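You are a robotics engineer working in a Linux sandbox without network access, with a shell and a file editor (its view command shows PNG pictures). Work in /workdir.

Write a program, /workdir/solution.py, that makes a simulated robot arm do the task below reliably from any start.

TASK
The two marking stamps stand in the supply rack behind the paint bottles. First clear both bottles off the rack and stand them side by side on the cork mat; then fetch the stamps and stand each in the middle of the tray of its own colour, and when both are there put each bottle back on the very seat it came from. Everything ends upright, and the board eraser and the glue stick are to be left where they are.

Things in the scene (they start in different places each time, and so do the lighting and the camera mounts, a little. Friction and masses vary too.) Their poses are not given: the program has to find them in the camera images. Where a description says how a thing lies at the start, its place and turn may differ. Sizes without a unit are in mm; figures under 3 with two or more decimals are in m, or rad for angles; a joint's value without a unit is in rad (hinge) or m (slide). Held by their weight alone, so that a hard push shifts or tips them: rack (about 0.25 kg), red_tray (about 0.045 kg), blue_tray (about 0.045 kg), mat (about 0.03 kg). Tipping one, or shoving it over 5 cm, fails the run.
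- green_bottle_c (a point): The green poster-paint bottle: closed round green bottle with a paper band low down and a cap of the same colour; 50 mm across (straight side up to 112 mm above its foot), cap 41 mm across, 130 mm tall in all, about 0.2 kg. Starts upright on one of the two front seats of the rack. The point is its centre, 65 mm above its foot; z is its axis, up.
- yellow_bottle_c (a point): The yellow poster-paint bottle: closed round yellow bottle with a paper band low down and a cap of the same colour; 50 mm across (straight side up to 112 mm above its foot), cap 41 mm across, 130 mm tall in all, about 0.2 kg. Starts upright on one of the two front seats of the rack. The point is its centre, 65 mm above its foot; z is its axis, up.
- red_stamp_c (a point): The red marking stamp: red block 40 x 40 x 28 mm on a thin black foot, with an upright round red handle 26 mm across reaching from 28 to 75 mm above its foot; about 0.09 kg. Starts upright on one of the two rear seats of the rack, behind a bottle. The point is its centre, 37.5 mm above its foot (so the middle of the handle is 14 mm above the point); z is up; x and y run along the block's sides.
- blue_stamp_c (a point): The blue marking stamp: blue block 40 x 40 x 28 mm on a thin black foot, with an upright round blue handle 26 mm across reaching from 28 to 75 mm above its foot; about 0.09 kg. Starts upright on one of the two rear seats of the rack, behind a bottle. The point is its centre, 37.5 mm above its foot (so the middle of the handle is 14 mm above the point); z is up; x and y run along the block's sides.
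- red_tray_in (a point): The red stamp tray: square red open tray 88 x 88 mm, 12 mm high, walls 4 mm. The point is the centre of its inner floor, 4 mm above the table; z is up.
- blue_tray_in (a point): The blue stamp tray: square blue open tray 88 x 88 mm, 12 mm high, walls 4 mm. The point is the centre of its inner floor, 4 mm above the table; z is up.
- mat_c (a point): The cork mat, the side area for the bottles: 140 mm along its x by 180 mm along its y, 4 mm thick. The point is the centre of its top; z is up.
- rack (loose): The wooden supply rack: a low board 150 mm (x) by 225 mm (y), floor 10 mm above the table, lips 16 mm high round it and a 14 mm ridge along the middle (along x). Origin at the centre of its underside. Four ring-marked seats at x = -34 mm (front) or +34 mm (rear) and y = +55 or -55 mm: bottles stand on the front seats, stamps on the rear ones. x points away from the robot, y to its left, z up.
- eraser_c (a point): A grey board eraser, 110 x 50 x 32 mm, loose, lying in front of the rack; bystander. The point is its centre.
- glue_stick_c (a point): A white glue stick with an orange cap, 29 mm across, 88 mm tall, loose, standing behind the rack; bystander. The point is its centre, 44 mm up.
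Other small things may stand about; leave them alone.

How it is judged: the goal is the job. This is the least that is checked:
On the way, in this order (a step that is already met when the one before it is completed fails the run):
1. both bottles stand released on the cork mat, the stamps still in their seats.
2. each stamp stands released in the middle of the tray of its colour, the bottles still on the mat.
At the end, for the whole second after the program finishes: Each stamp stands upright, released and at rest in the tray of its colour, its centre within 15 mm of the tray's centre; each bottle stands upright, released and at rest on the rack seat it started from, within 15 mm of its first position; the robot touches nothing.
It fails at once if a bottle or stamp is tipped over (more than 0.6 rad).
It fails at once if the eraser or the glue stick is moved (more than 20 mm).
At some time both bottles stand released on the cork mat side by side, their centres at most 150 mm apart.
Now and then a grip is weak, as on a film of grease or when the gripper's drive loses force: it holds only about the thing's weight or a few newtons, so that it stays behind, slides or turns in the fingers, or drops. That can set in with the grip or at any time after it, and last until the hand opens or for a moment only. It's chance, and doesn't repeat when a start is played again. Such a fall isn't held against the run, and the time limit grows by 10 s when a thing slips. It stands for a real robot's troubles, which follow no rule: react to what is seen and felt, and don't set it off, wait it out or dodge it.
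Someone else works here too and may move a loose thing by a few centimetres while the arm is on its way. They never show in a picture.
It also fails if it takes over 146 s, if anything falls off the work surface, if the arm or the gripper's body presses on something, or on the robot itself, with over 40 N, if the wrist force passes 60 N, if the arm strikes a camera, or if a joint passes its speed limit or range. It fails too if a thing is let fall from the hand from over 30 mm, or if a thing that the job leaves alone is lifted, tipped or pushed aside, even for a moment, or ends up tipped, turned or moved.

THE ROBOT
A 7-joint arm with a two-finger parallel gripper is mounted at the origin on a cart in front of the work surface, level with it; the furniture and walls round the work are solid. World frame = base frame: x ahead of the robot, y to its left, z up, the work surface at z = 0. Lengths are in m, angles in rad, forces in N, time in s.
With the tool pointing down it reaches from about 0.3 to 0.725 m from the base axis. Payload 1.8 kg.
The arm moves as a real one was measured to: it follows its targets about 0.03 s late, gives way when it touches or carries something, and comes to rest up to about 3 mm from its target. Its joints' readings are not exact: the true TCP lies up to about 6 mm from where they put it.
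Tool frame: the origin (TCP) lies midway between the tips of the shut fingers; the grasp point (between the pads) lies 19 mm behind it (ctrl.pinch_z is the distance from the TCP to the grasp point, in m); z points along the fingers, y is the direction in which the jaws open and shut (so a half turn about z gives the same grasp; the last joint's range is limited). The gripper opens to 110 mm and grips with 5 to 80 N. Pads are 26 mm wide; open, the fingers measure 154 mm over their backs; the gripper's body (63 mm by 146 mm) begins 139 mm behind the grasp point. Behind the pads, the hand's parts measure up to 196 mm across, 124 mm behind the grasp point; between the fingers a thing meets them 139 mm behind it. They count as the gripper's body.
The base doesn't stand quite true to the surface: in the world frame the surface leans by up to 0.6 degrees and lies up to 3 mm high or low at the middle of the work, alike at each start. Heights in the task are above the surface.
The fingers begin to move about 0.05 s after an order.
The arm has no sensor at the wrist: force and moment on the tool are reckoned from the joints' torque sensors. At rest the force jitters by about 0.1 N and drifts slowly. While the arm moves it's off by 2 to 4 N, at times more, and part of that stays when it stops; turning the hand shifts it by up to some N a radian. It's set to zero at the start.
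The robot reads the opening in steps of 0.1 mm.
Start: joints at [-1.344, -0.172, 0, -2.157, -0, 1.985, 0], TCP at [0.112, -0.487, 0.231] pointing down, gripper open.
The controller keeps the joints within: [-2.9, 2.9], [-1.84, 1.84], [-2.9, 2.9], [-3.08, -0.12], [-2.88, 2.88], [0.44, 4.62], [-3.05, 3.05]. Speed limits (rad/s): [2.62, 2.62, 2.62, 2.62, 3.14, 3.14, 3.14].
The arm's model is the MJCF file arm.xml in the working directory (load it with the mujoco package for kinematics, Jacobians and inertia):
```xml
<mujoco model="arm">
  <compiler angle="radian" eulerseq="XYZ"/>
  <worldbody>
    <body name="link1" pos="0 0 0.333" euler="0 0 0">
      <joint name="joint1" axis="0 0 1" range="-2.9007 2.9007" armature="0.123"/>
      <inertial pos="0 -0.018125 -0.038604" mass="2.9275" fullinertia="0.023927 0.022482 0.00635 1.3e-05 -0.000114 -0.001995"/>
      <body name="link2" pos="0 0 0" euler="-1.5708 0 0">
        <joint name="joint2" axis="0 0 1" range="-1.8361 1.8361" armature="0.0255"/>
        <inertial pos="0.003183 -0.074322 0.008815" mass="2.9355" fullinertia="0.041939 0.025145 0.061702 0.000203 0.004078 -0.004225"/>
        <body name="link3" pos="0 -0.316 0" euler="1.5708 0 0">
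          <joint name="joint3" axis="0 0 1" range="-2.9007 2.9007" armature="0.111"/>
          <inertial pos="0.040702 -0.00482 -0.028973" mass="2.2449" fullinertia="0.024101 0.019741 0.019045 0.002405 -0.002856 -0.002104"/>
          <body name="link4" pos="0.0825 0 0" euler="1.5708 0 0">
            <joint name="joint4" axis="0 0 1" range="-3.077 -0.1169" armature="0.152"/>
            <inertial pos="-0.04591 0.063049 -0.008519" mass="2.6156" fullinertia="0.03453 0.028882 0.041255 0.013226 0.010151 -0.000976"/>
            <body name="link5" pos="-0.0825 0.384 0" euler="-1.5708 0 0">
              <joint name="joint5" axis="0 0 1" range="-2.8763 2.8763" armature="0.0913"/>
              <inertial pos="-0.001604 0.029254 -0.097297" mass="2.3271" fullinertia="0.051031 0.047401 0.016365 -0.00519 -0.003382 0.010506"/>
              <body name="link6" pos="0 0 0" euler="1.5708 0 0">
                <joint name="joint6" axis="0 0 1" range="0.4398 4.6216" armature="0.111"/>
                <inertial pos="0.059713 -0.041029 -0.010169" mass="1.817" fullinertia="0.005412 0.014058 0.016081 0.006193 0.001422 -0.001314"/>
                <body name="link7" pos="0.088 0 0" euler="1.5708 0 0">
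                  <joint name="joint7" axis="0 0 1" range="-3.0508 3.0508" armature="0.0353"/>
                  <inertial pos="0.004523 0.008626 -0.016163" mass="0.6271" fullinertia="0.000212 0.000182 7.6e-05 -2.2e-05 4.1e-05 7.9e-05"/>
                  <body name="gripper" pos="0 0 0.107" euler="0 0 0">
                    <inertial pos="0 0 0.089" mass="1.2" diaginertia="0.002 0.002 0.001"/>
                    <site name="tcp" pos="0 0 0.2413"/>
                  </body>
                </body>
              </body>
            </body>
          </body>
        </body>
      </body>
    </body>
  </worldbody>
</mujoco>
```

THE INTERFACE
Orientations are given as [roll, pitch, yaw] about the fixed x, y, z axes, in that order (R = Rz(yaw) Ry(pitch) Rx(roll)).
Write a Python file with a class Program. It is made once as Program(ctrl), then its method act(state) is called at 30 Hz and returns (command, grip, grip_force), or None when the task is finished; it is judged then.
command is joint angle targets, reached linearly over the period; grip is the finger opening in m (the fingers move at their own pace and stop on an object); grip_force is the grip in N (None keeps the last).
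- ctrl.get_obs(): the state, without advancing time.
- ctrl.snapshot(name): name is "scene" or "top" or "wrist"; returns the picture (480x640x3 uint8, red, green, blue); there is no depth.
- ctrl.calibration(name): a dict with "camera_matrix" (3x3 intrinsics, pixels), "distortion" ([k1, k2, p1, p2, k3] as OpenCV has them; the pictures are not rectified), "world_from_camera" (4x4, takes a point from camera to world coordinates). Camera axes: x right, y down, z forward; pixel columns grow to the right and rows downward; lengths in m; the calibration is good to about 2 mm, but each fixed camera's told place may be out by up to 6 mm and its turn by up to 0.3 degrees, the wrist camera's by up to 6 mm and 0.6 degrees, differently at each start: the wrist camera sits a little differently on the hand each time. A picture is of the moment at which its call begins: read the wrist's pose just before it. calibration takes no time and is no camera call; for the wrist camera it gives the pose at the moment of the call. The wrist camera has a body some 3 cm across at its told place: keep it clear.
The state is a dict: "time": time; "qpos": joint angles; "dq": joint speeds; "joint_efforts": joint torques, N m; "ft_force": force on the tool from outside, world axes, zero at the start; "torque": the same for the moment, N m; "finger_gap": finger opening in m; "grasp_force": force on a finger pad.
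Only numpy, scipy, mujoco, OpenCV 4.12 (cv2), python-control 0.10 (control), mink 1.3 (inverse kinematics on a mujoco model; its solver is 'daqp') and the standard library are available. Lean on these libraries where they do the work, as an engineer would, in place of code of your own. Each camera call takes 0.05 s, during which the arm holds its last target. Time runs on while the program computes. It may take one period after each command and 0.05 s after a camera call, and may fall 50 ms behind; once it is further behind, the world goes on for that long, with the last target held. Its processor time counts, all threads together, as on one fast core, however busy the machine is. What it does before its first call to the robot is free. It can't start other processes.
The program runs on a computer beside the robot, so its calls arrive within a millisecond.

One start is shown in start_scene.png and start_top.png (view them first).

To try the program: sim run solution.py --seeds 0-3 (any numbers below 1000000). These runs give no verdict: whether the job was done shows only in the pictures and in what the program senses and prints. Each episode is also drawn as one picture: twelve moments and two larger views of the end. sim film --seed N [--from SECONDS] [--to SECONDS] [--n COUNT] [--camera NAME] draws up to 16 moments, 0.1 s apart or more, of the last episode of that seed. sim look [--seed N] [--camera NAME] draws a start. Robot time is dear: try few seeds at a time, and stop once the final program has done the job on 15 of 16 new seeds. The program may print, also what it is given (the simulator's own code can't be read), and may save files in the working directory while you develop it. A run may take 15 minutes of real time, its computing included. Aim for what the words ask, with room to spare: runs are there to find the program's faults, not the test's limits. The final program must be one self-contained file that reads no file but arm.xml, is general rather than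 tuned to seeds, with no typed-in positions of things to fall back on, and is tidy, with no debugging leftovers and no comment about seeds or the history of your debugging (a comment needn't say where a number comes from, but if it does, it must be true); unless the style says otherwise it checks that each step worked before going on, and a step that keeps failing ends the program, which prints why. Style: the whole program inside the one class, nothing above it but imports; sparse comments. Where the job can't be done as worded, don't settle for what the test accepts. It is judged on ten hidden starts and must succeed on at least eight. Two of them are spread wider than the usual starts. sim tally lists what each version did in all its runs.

View /workdir/start_scene.png

View /workdir/start_top.png

```bash
cd /workdir; ls -la; sim --help; nproc; python -V
```

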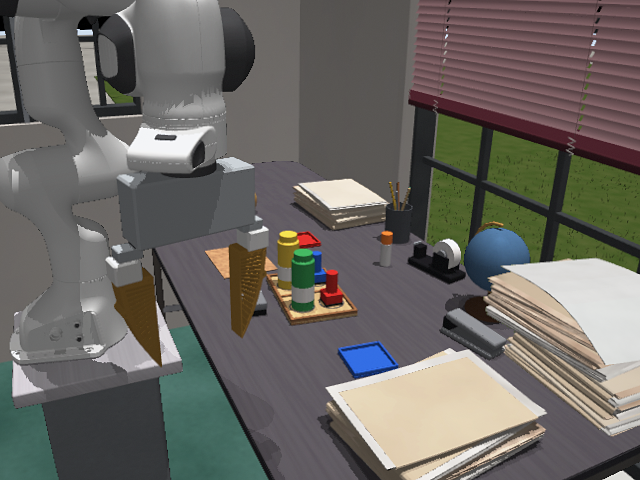

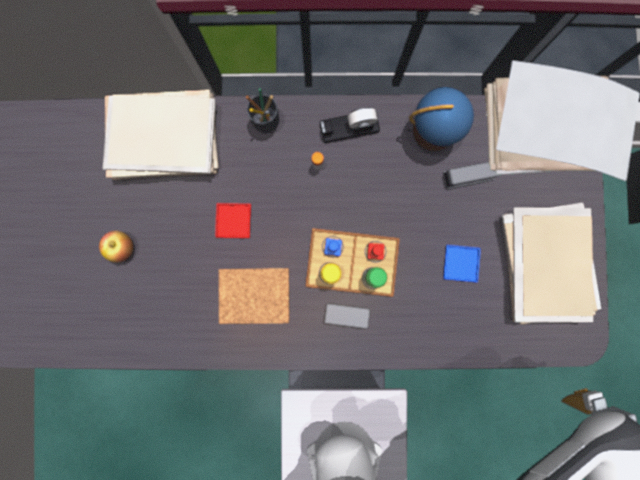

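```text
total 900
drwxr-xr-x  3 agent agent   4096 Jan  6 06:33 .
drwxr-xr-x 23 root  root    4096 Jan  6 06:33 ..
-rw-r--r--  1 agent agent   2519 Jan  1  1970 arm.xml
drwxr-xr-x  2 agent agent   4096 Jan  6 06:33 pics
-rw-r--r--  1 agent agent 408708 Jan  1  1970 start_scene.png
-rw-r--r--  1 agent agent 492653 Jan  1  1970 start_top.png
usage: sim [-h] {run,look,film,tally} ...

positional arguments:
  {run,look,film,tally}

options:
  -h, --help            show this help message and exit
4
Python 3.13.15
```

```bash
cd /workdir; for c in run look film tally; do sim $c --help; done; ls pics; for s in 0 1 2 3 4 5 6 7; do sim look --seed $s --camera top; done; sim look --seed 0 --camera wrist
```

```text
usage: sim run [-h] [--seeds SEEDS] [--film] program

positional arguments:
  program

options:
  -h, --help     show this help message and exit
  --seeds SEEDS
  --film
usage: sim look [-h] [--seed SEED] [--camera CAMERA]

options:
  -h, --help       show this help message and exit
  --seed SEED
  --camera CAMERA
usage: sim film [-h] [--seed SEED] [--from START] [--to STOP] [--n N]
                [--camera CAMERA]

options:
  -h, --help       show this help message and exit
  --seed SEED
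  --from START
  --to STOP
  --n N
  --camera CAMERA
usage: sim tally [-h] [program]

positional arguments:
  program

options:
  -h, --help  show this help message and exit
picture: /workdir/pics/look_1.png
picture: /workdir/pics/look_2.png
picture: /workdir/pics/look_3.png
picture: /workdir/pics/look_4.png
picture: /workdir/pics/look_5.png
picture: /workdir/pics/look_6.png
picture: /workdir/pics/look_7.png
picture: /workdir/pics/look_8.png
picture: /workdir/pics/look_9.png
```

```bash
cd /workdir; python -c "
import cv2,numpy as np
I=[cv2.imread(f'pics/look_{i}.png') for i in range(1,10)]
print([i.shape for i in I])
cv2.imwrite('m.png',np.vstack([np.hstack(I[i*3:i*3+3]) for i in range(3)]))"
```

View /workdir/m.png

```text
[(480, 640, 3), (480, 640, 3), (480, 640, 3), (480, 640, 3), (480, 640, 3), (480, 640, 3), (480, 640, 3), (480, 640, 3), (480, 640, 3)]
```

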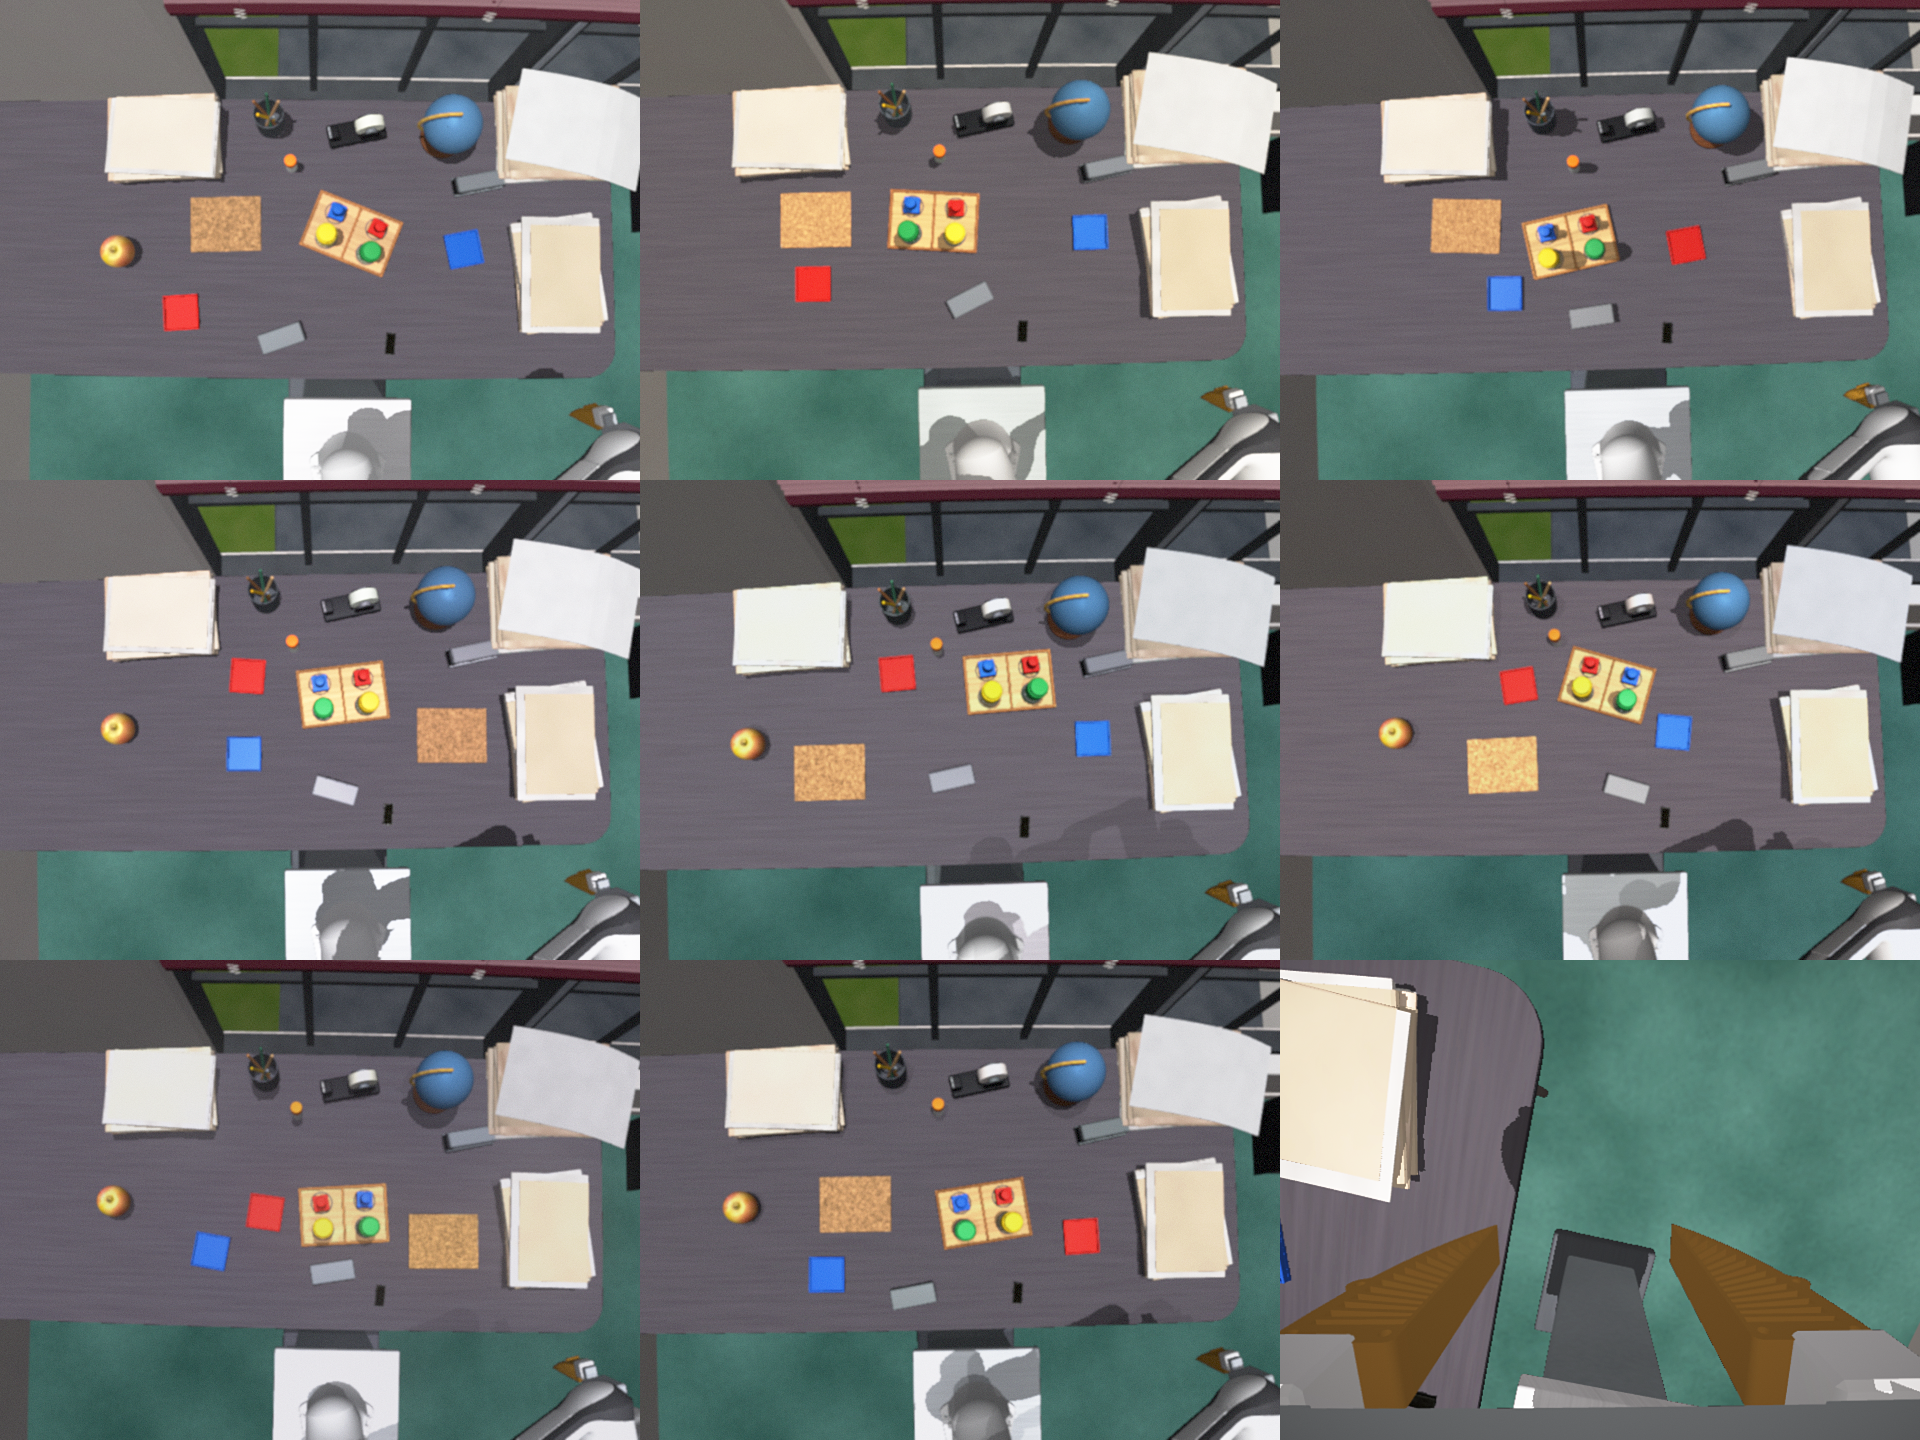

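```bash
cd /workdir; mkdir -p dev; cat > dev/probe.py <<'E'
import numpy as np, mujoco, cv2, pickle
from scipy.spatial.transform import Rotation as Rot
class Program:
    def __init__(s,ctrl):
        s.c=ctrl; s.m=mujoco.MjModel.from_xml_path('arm.xml'); s.d=mujoco.MjData(s.m); s.g=None; s.log=[]
    def fk(s,q):
        s.d.qpos[:]=q; mujoco.mj_kinematics(s.m,s.d); mujoco.mj_comPos(s.m,s.d)
        return s.d.site_xpos[0].copy(), s.d.site_xmat[0].reshape(3,3).copy()
    def ik(s,p,R,q):
        q=q.copy()
        for i in range(30):
            pp,RR=s.fk(q); e=np.r_[p-pp,Rot.from_matrix(R@RR.T).as_rotvec()]
            J=np.zeros((6,7)); mujoco.mj_jacSite(s.m,s.d,J[:3],J[3:],0)
            J[:,2]=0
            q+=np.linalg.lstsq(J,e,rcond=1e-4)[0]*0.5
        return q
    def go(s,p,yaw,T=2.0):
        R=Rot.from_euler('xyz',[np.pi,0,yaw]).as_matrix()
        q1=s.ik(np.array(p),R,np.array([np.arctan2(p[1],p[0]),0,0,-2,0,2,np.arctan2(p[1],p[0])-yaw])); q0=s.q.copy(); n=int(T*30)
        for i in range(1,n+15):
            u=min(1,i/n); s.q=q0+(q1-q0)*(10*u**3-15*u**4+6*u**5); yield s.q,s.gr,20
        print(p,yaw,np.round(q1,2),np.round(s.fk(s.st['qpos'])[0]-p,4),np.round(s.st['ft_force'],2))
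    def snap(s,names=('wrist','top','scene')):
        r={}
        for n in names:
            st=s.c.get_obs(); cal=s.c.calibration(n); r[n]=(s.c.snapshot(n),cal,st,s.fk(st['qpos']))
        s.log.append(r)
    def run(s):
        s.q=np.array(s.st['qpos']); s.gr=0.11
        print(s.st, s.c.pinch_z, s.fk(s.q))
        for n in ('wrist','top','scene'): print(n,s.c.calibration(n))
        p,R=s.fk(s.q); T=np.eye(4);T[:3,:3]=R;T[:3,3]=p
        print(np.round(np.linalg.inv(T)@s.c.calibration('wrist')['world_from_camera'],4))
        s.snap()
        for p,y,g in [([.45,0,.3],0,.11),([.5,0,.2],0,.11),([.5,0,.2],1.2,.08),([.5,0,.2],-1.2,.05),([.45,-.05,.17],0,.026),([.45,.28,.17],0,0),([.45,-.28,.17],0,.11)]:
            s.gr=g
            yield from s.go(p,y); s.snap()
        pickle.dump(s.log,open('dev/probe.pkl','wb'))
    def act(s,st):
        s.st=st
        if s.g is None: s.g=s.run()
        return next(s.g,None)
E
sim run dev/probe.py --seeds 0; python -c "
import pickle,cv2,numpy as np
L=pickle.load(open('dev/probe.pkl','rb'))
I=[l['wrist'][0] for l in L[1:]]+[L[2]['top'][0],L[2]['scene'][0]]
cv2.imwrite('m.png',np.vstack([np.hstack(I[i*3:i*3+3]) for i in range(3)])[...,::-1])"
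```

View /workdir/m.png

```text
seed 0: ran (19.77 s)
  peaks (forces smoothed over 0.04 s; joint_speed as a share of its limit): {'wrist_N': 2.06, 'joint_speed': 0.71}
  printed:
    {'time': 0.0, 'qpos': array([-1.34400432e+00, -1.72454941e-01,  3.67014343e-05, -2.15895832e+00,
           -2.30836927e-05,  1.98445801e+00,  7.47327180e-06]), 'dq': array([-1.11167751e-03, -5.77265526e-04, -9.10223233e-04, -2.95035073e-04,
            7.42478663e-04,  1.12895539e-03,  8.36724010e-06]), 'joint_efforts': array([ -0.1982087 , -27.30155984,  -0.33306219,  26.01963366,
             0.72737449,   2.99012333,  -0.06185004]), 'ft_force': array([0., 0., 0.]), 'torque': array([-0.00168062, -0.00108709, -0.00252793]), 'grasp_force': 0.0, 'finger_gap': 0.11044799999999999} 0.0189 (array([ 0.11220521, -0.48616906,  0.23039066]), array([[ 2.24890581e-01, -9.74383906e-01, -4.79660049e-04],
           [-9.74381877e-01, -2.24891091e-01,  1.98842702e-03],
           [-2.04536256e-03,  2.01935515e-05, -9.99997908e-01]]))
    wrist {'camera_matrix': array([[360.60684796,   0.        , 316.85041138],
           [  0.        , 360.60684796, 241.18455871],
           [  0.        ,   0.        ,   1.        ]]), 'distortion': array([-0.01265237,  0.        ,  0.        ,  0.        ,  0.        ]), 'world_from_camera': array([[-9.74532360e-01, -2.18211174e-01, -5.16774872e-02,
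             1.19785708e-01],
           [-2.24246911e-01,  9.48254637e-01,  2.24780930e-01,
            -5.62787901e-01],
           [-4.62939020e-05,  2.30644807e-01, -9.73038011e-01,
             4.51332971e-01],
           [ 0.00000000e+00,  0.00000000e+00,  0.00000000e+00,
             1.00000000e+00]])}
    top {'camera_matrix': array([[545.44165165,   0.        , 315.91600672],
           [  0.        , 545.44165165, 241.01123291],
           [  0.        ,   0.        ,   1.        ]]), 'distortion': array([-0.07635985,  0.        ,  0.        ,  0.        ,  0.        ]), 'world_from_camera': array([[ 0.0026845 , -0.99710295,  0.0760165 ,  0.44592897],
           [-0.99999436, -0.00252345,  0.00221459,  0.07869019],
           [-0.00201635, -0.07602202, -0.9971041 ,  1.38498209],
           [ 0.        ,  0.        ,  0.        ,  1.        ]])}
    scene {'camera_matrix': array([[587.69657602,   0.        , 323.09188431],
           [  0.        , 587.69657602, 242.30939031],
           [  0.        ,   0.        ,   1.        ]]), 'distortion': array([-0.07590674,  0.        ,  0.        ,  0.        ,  0.        ]), 'world_from_camera': array([[ 0.89926293, -0.19020194,  0.3938901 , -0.03380624],
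           [-0.43663545, -0.33682876,  0.83420373, -1.12389882],
           [-0.02599365, -0.92215487, -0.38594653,  0.6200382 ],
           [ 0.        ,  0.        ,  0.        ,  1.        ]])}
    [[-7.000e-04 -9.735e-01 -2.287e-01  7.590e-02]
     [ 1.000e+00 -6.000e-04 -2.000e-04  9.800e-03]
     [ 1.000e-04 -2.287e-01  9.735e-01 -2.211e-01]
     [ 0.000e+00  0.000e+00  0.000e+00  1.000e+00]]
    [0.45, 0, 0.3] 0 [-0.   -0.35  0.   -2.16 -0.    1.81 -0.  ] [ 0.0006 -0.0004 -0.0007] [-5.42 -1.84 -1.91]
    [0.5, 0, 0.2] 0 [-0.   -0.15 -0.   -2.21 -0.    2.06  0.  ] [-0.0011 -0.0004 -0.    ] [-5.95 -2.38  0.5 ]
    [0.5, 0, 0.2] 1.2 [-0.   -0.15 -0.   -2.21 -0.    2.06 -1.2 ] [-0.0011  0.0001 -0.    ] [-4.16 -6.48 -0.24]
    [0.5, 0, 0.2] -1.2 [-0.   -0.15 -0.   -2.21 -0.    2.06  1.2 ] [-0.0006 -0.0001  0.0001] [-1.31 -0.8   1.05]
    [0.45, -0.05, 0.17] 0 [-0.11 -0.26  0.   -2.41 -0.    2.15 -0.11] [-0.0004  0.0005 -0.0005] [-3.92 -0.99  0.2 ]
    [0.45, 0.28, 0.17] 0 [ 0.56 -0.03  0.   -2.16 -0.    2.13  0.56] [-0.0002 -0.0006 -0.0007] [-5.77 -3.34 -0.16]
    [0.45, -0.28, 0.17] 0 [-0.56 -0.03 -0.   -2.16 -0.    2.13 -0.56] [ 0.0001  0.0001 -0.0009] [-4.85 -1.02 -0.45]
seed 0 drawn, picture: /workdir/pics/film_1_0.png
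1 run
```

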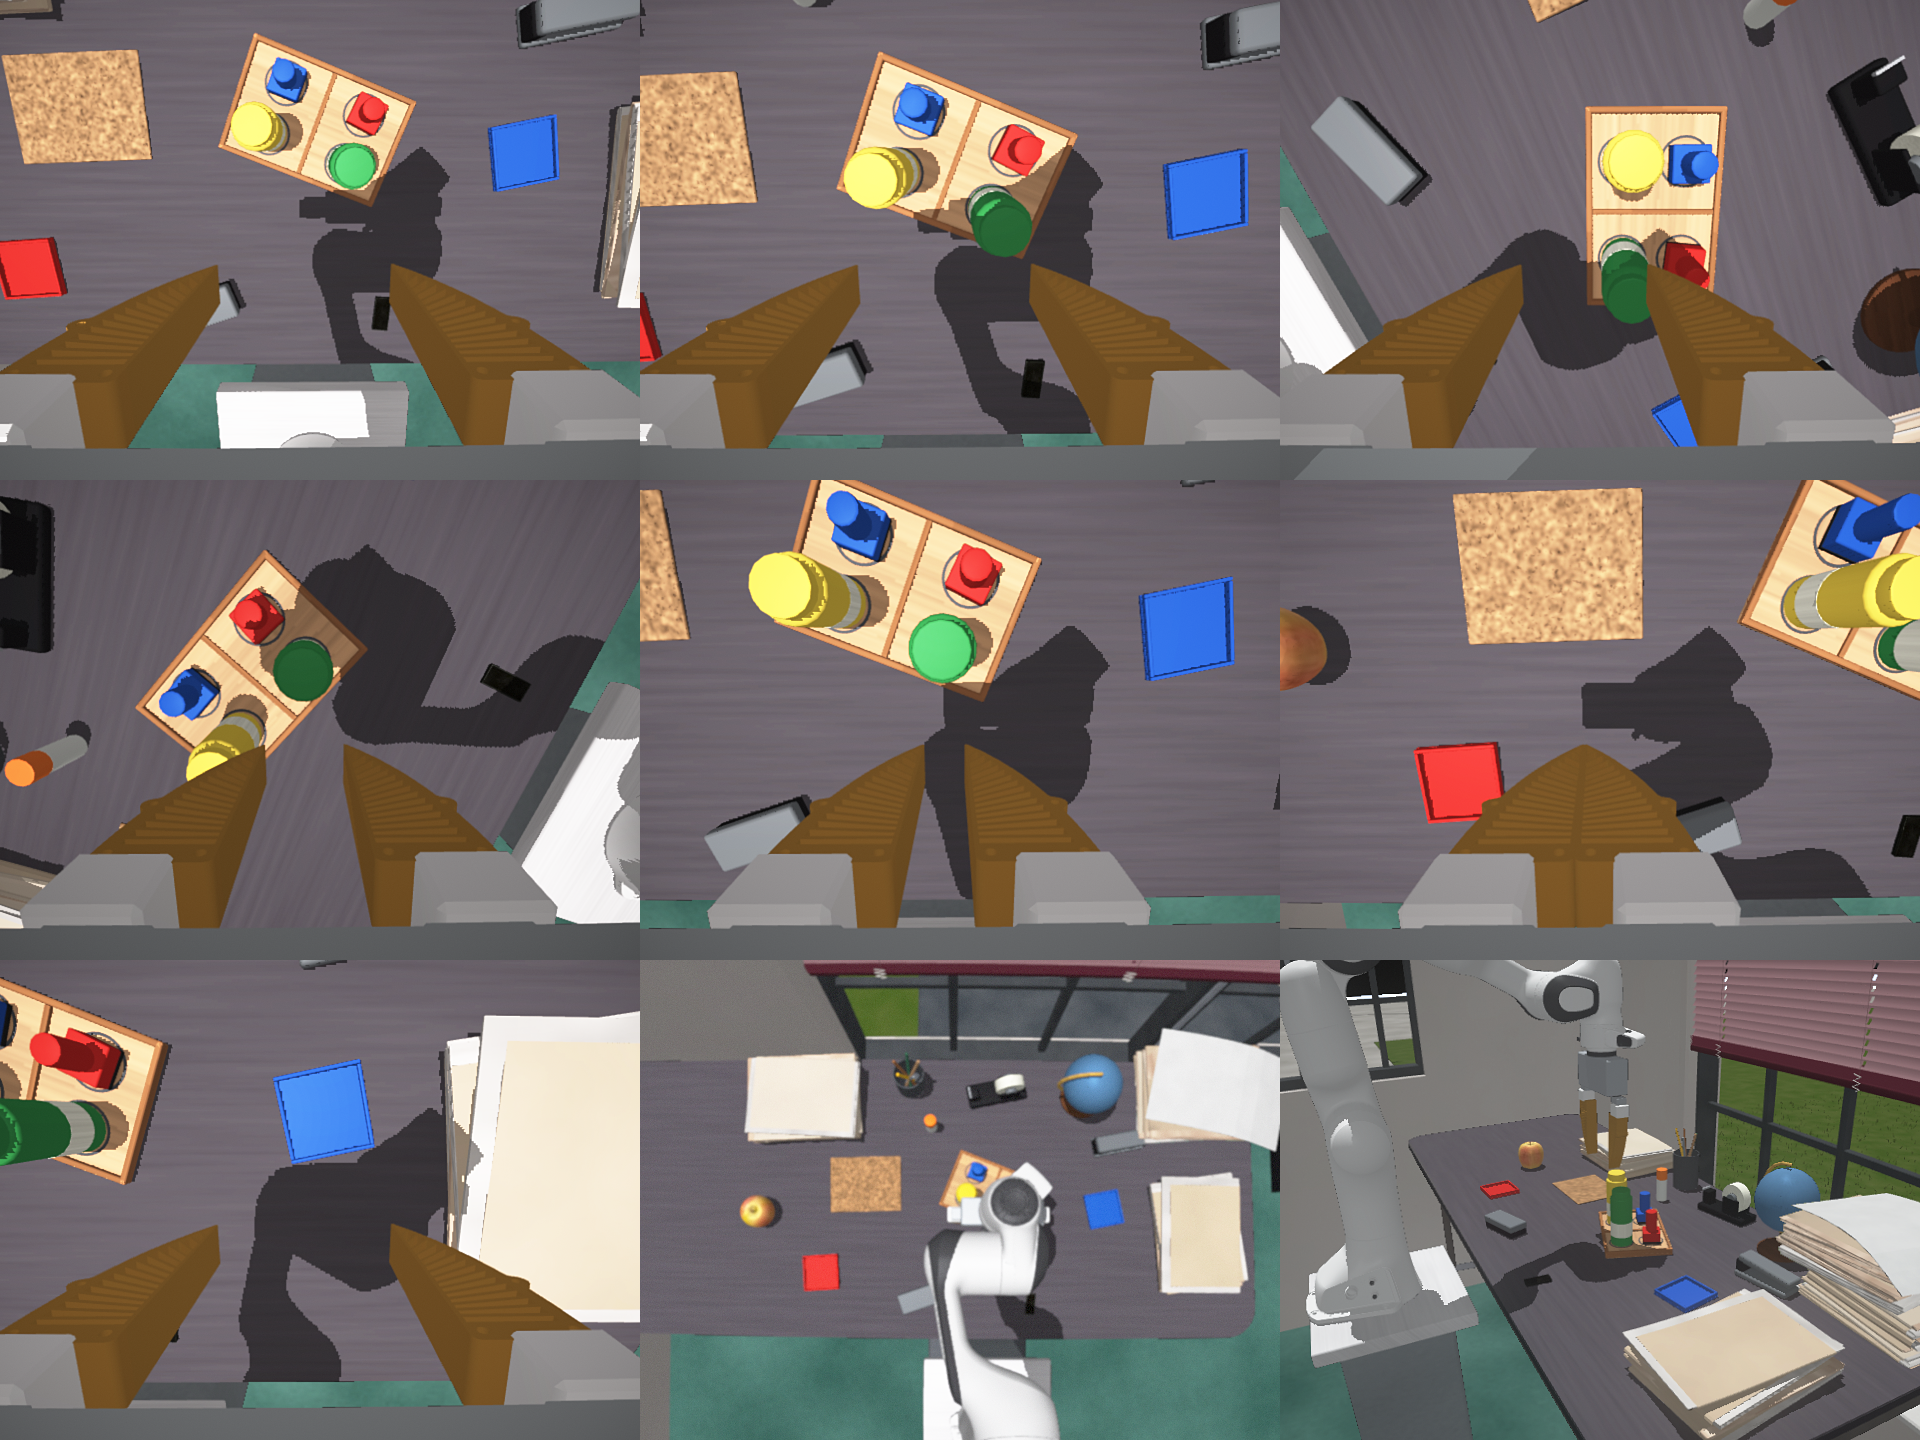

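```bash
cd /workdir; cat > dev/a.py <<'E'
import pickle,cv2,numpy as np
L=pickle.load(open('dev/probe.pkl','rb'))
im=L[7]['wrist'][0]
z=lambda a,f:cv2.resize(a,None,fx=f,fy=f,interpolation=cv2.INTER_NEAREST)
A=np.hstack([z(im[250:330,170:250],6),z(im[250:330,370:450],6),z(L[6]['wrist'][0][250:330,265:345],6)])
B=np.hstack([z(L[6]['wrist'][0][20:180,440:640],3),z(L[5]['wrist'][0][20:180,100:380],3)])
H=[cv2.cvtColor(L[i][n][0],cv2.COLOR_RGB2HSV) for i,n in ((2,'wrist'),)]
C=np.hstack([cv2.applyColorMap(np.clip(H[0][...,0].astype(int)*6,0,255).astype('u1'),cv2.COLORMAP_JET)[...,::-1],cv2.applyColorMap(H[0][...,1],cv2.COLORMAP_JET)[...,::-1],np.zeros((480,160,3),'u1')])
cv2.imwrite('m.png',np.vstack([A,B,C])[...,::-1])
h=H[0]
for n,(u,v) in dict(yel=(235,175),yelside=(262,180),green=(360,225),red=(385,150),blue=(278,102),tray=(565,195),wood=(300,140),woodsh=(395,190),lip=(330,88),cork=(50,140),finger=(180,300),finger2=(110,400),table=(500,300),tabsh=(400,250),eraser=(190,375),clip=(393,378)).items(): print(n,h[v,u],L[2]['wrist'][0][v,u])
for l in L: print(l['wrist'][2]['finger_gap'],l['wrist'][2]['grasp_force'])
E
python dev/a.py
```

View /workdir/m.png

```text
yel [ 30 116 255] [255 254 139]
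yelside [ 24 182 174] [174 148  50]
green [ 67 158 103] [ 39 103  53]
red [  1 184 252] [252  74  70]
blue [108 178 246] [ 74 145 246]
tray [110 198 237] [ 53 117 237]
wood [ 21  71 252] [252 232 182]
woodsh [ 13 114 145] [145 109  80]
lip [158  25 111] [111 100 108]
cork [ 14 120 212] [212 160 112]
finger [ 17 174 120] [120  84  38]
finger2 [ 17 177 118] [118  82  36]
table [147  20 115] [114 106 115]
tabsh [143  18  57] [56 53 57]
eraser [110  13 172] [163 166 172]
clip [25 73 21] [21 20 15]
0.11044799999999999 0.0
0.11003199999999999 0.0
0.11003199999999999 0.0
0.07997599999999999 0.0
0.050024 0.0
0.026 0.0
0.000416 0.0
0.11003199999999999 0.0
```

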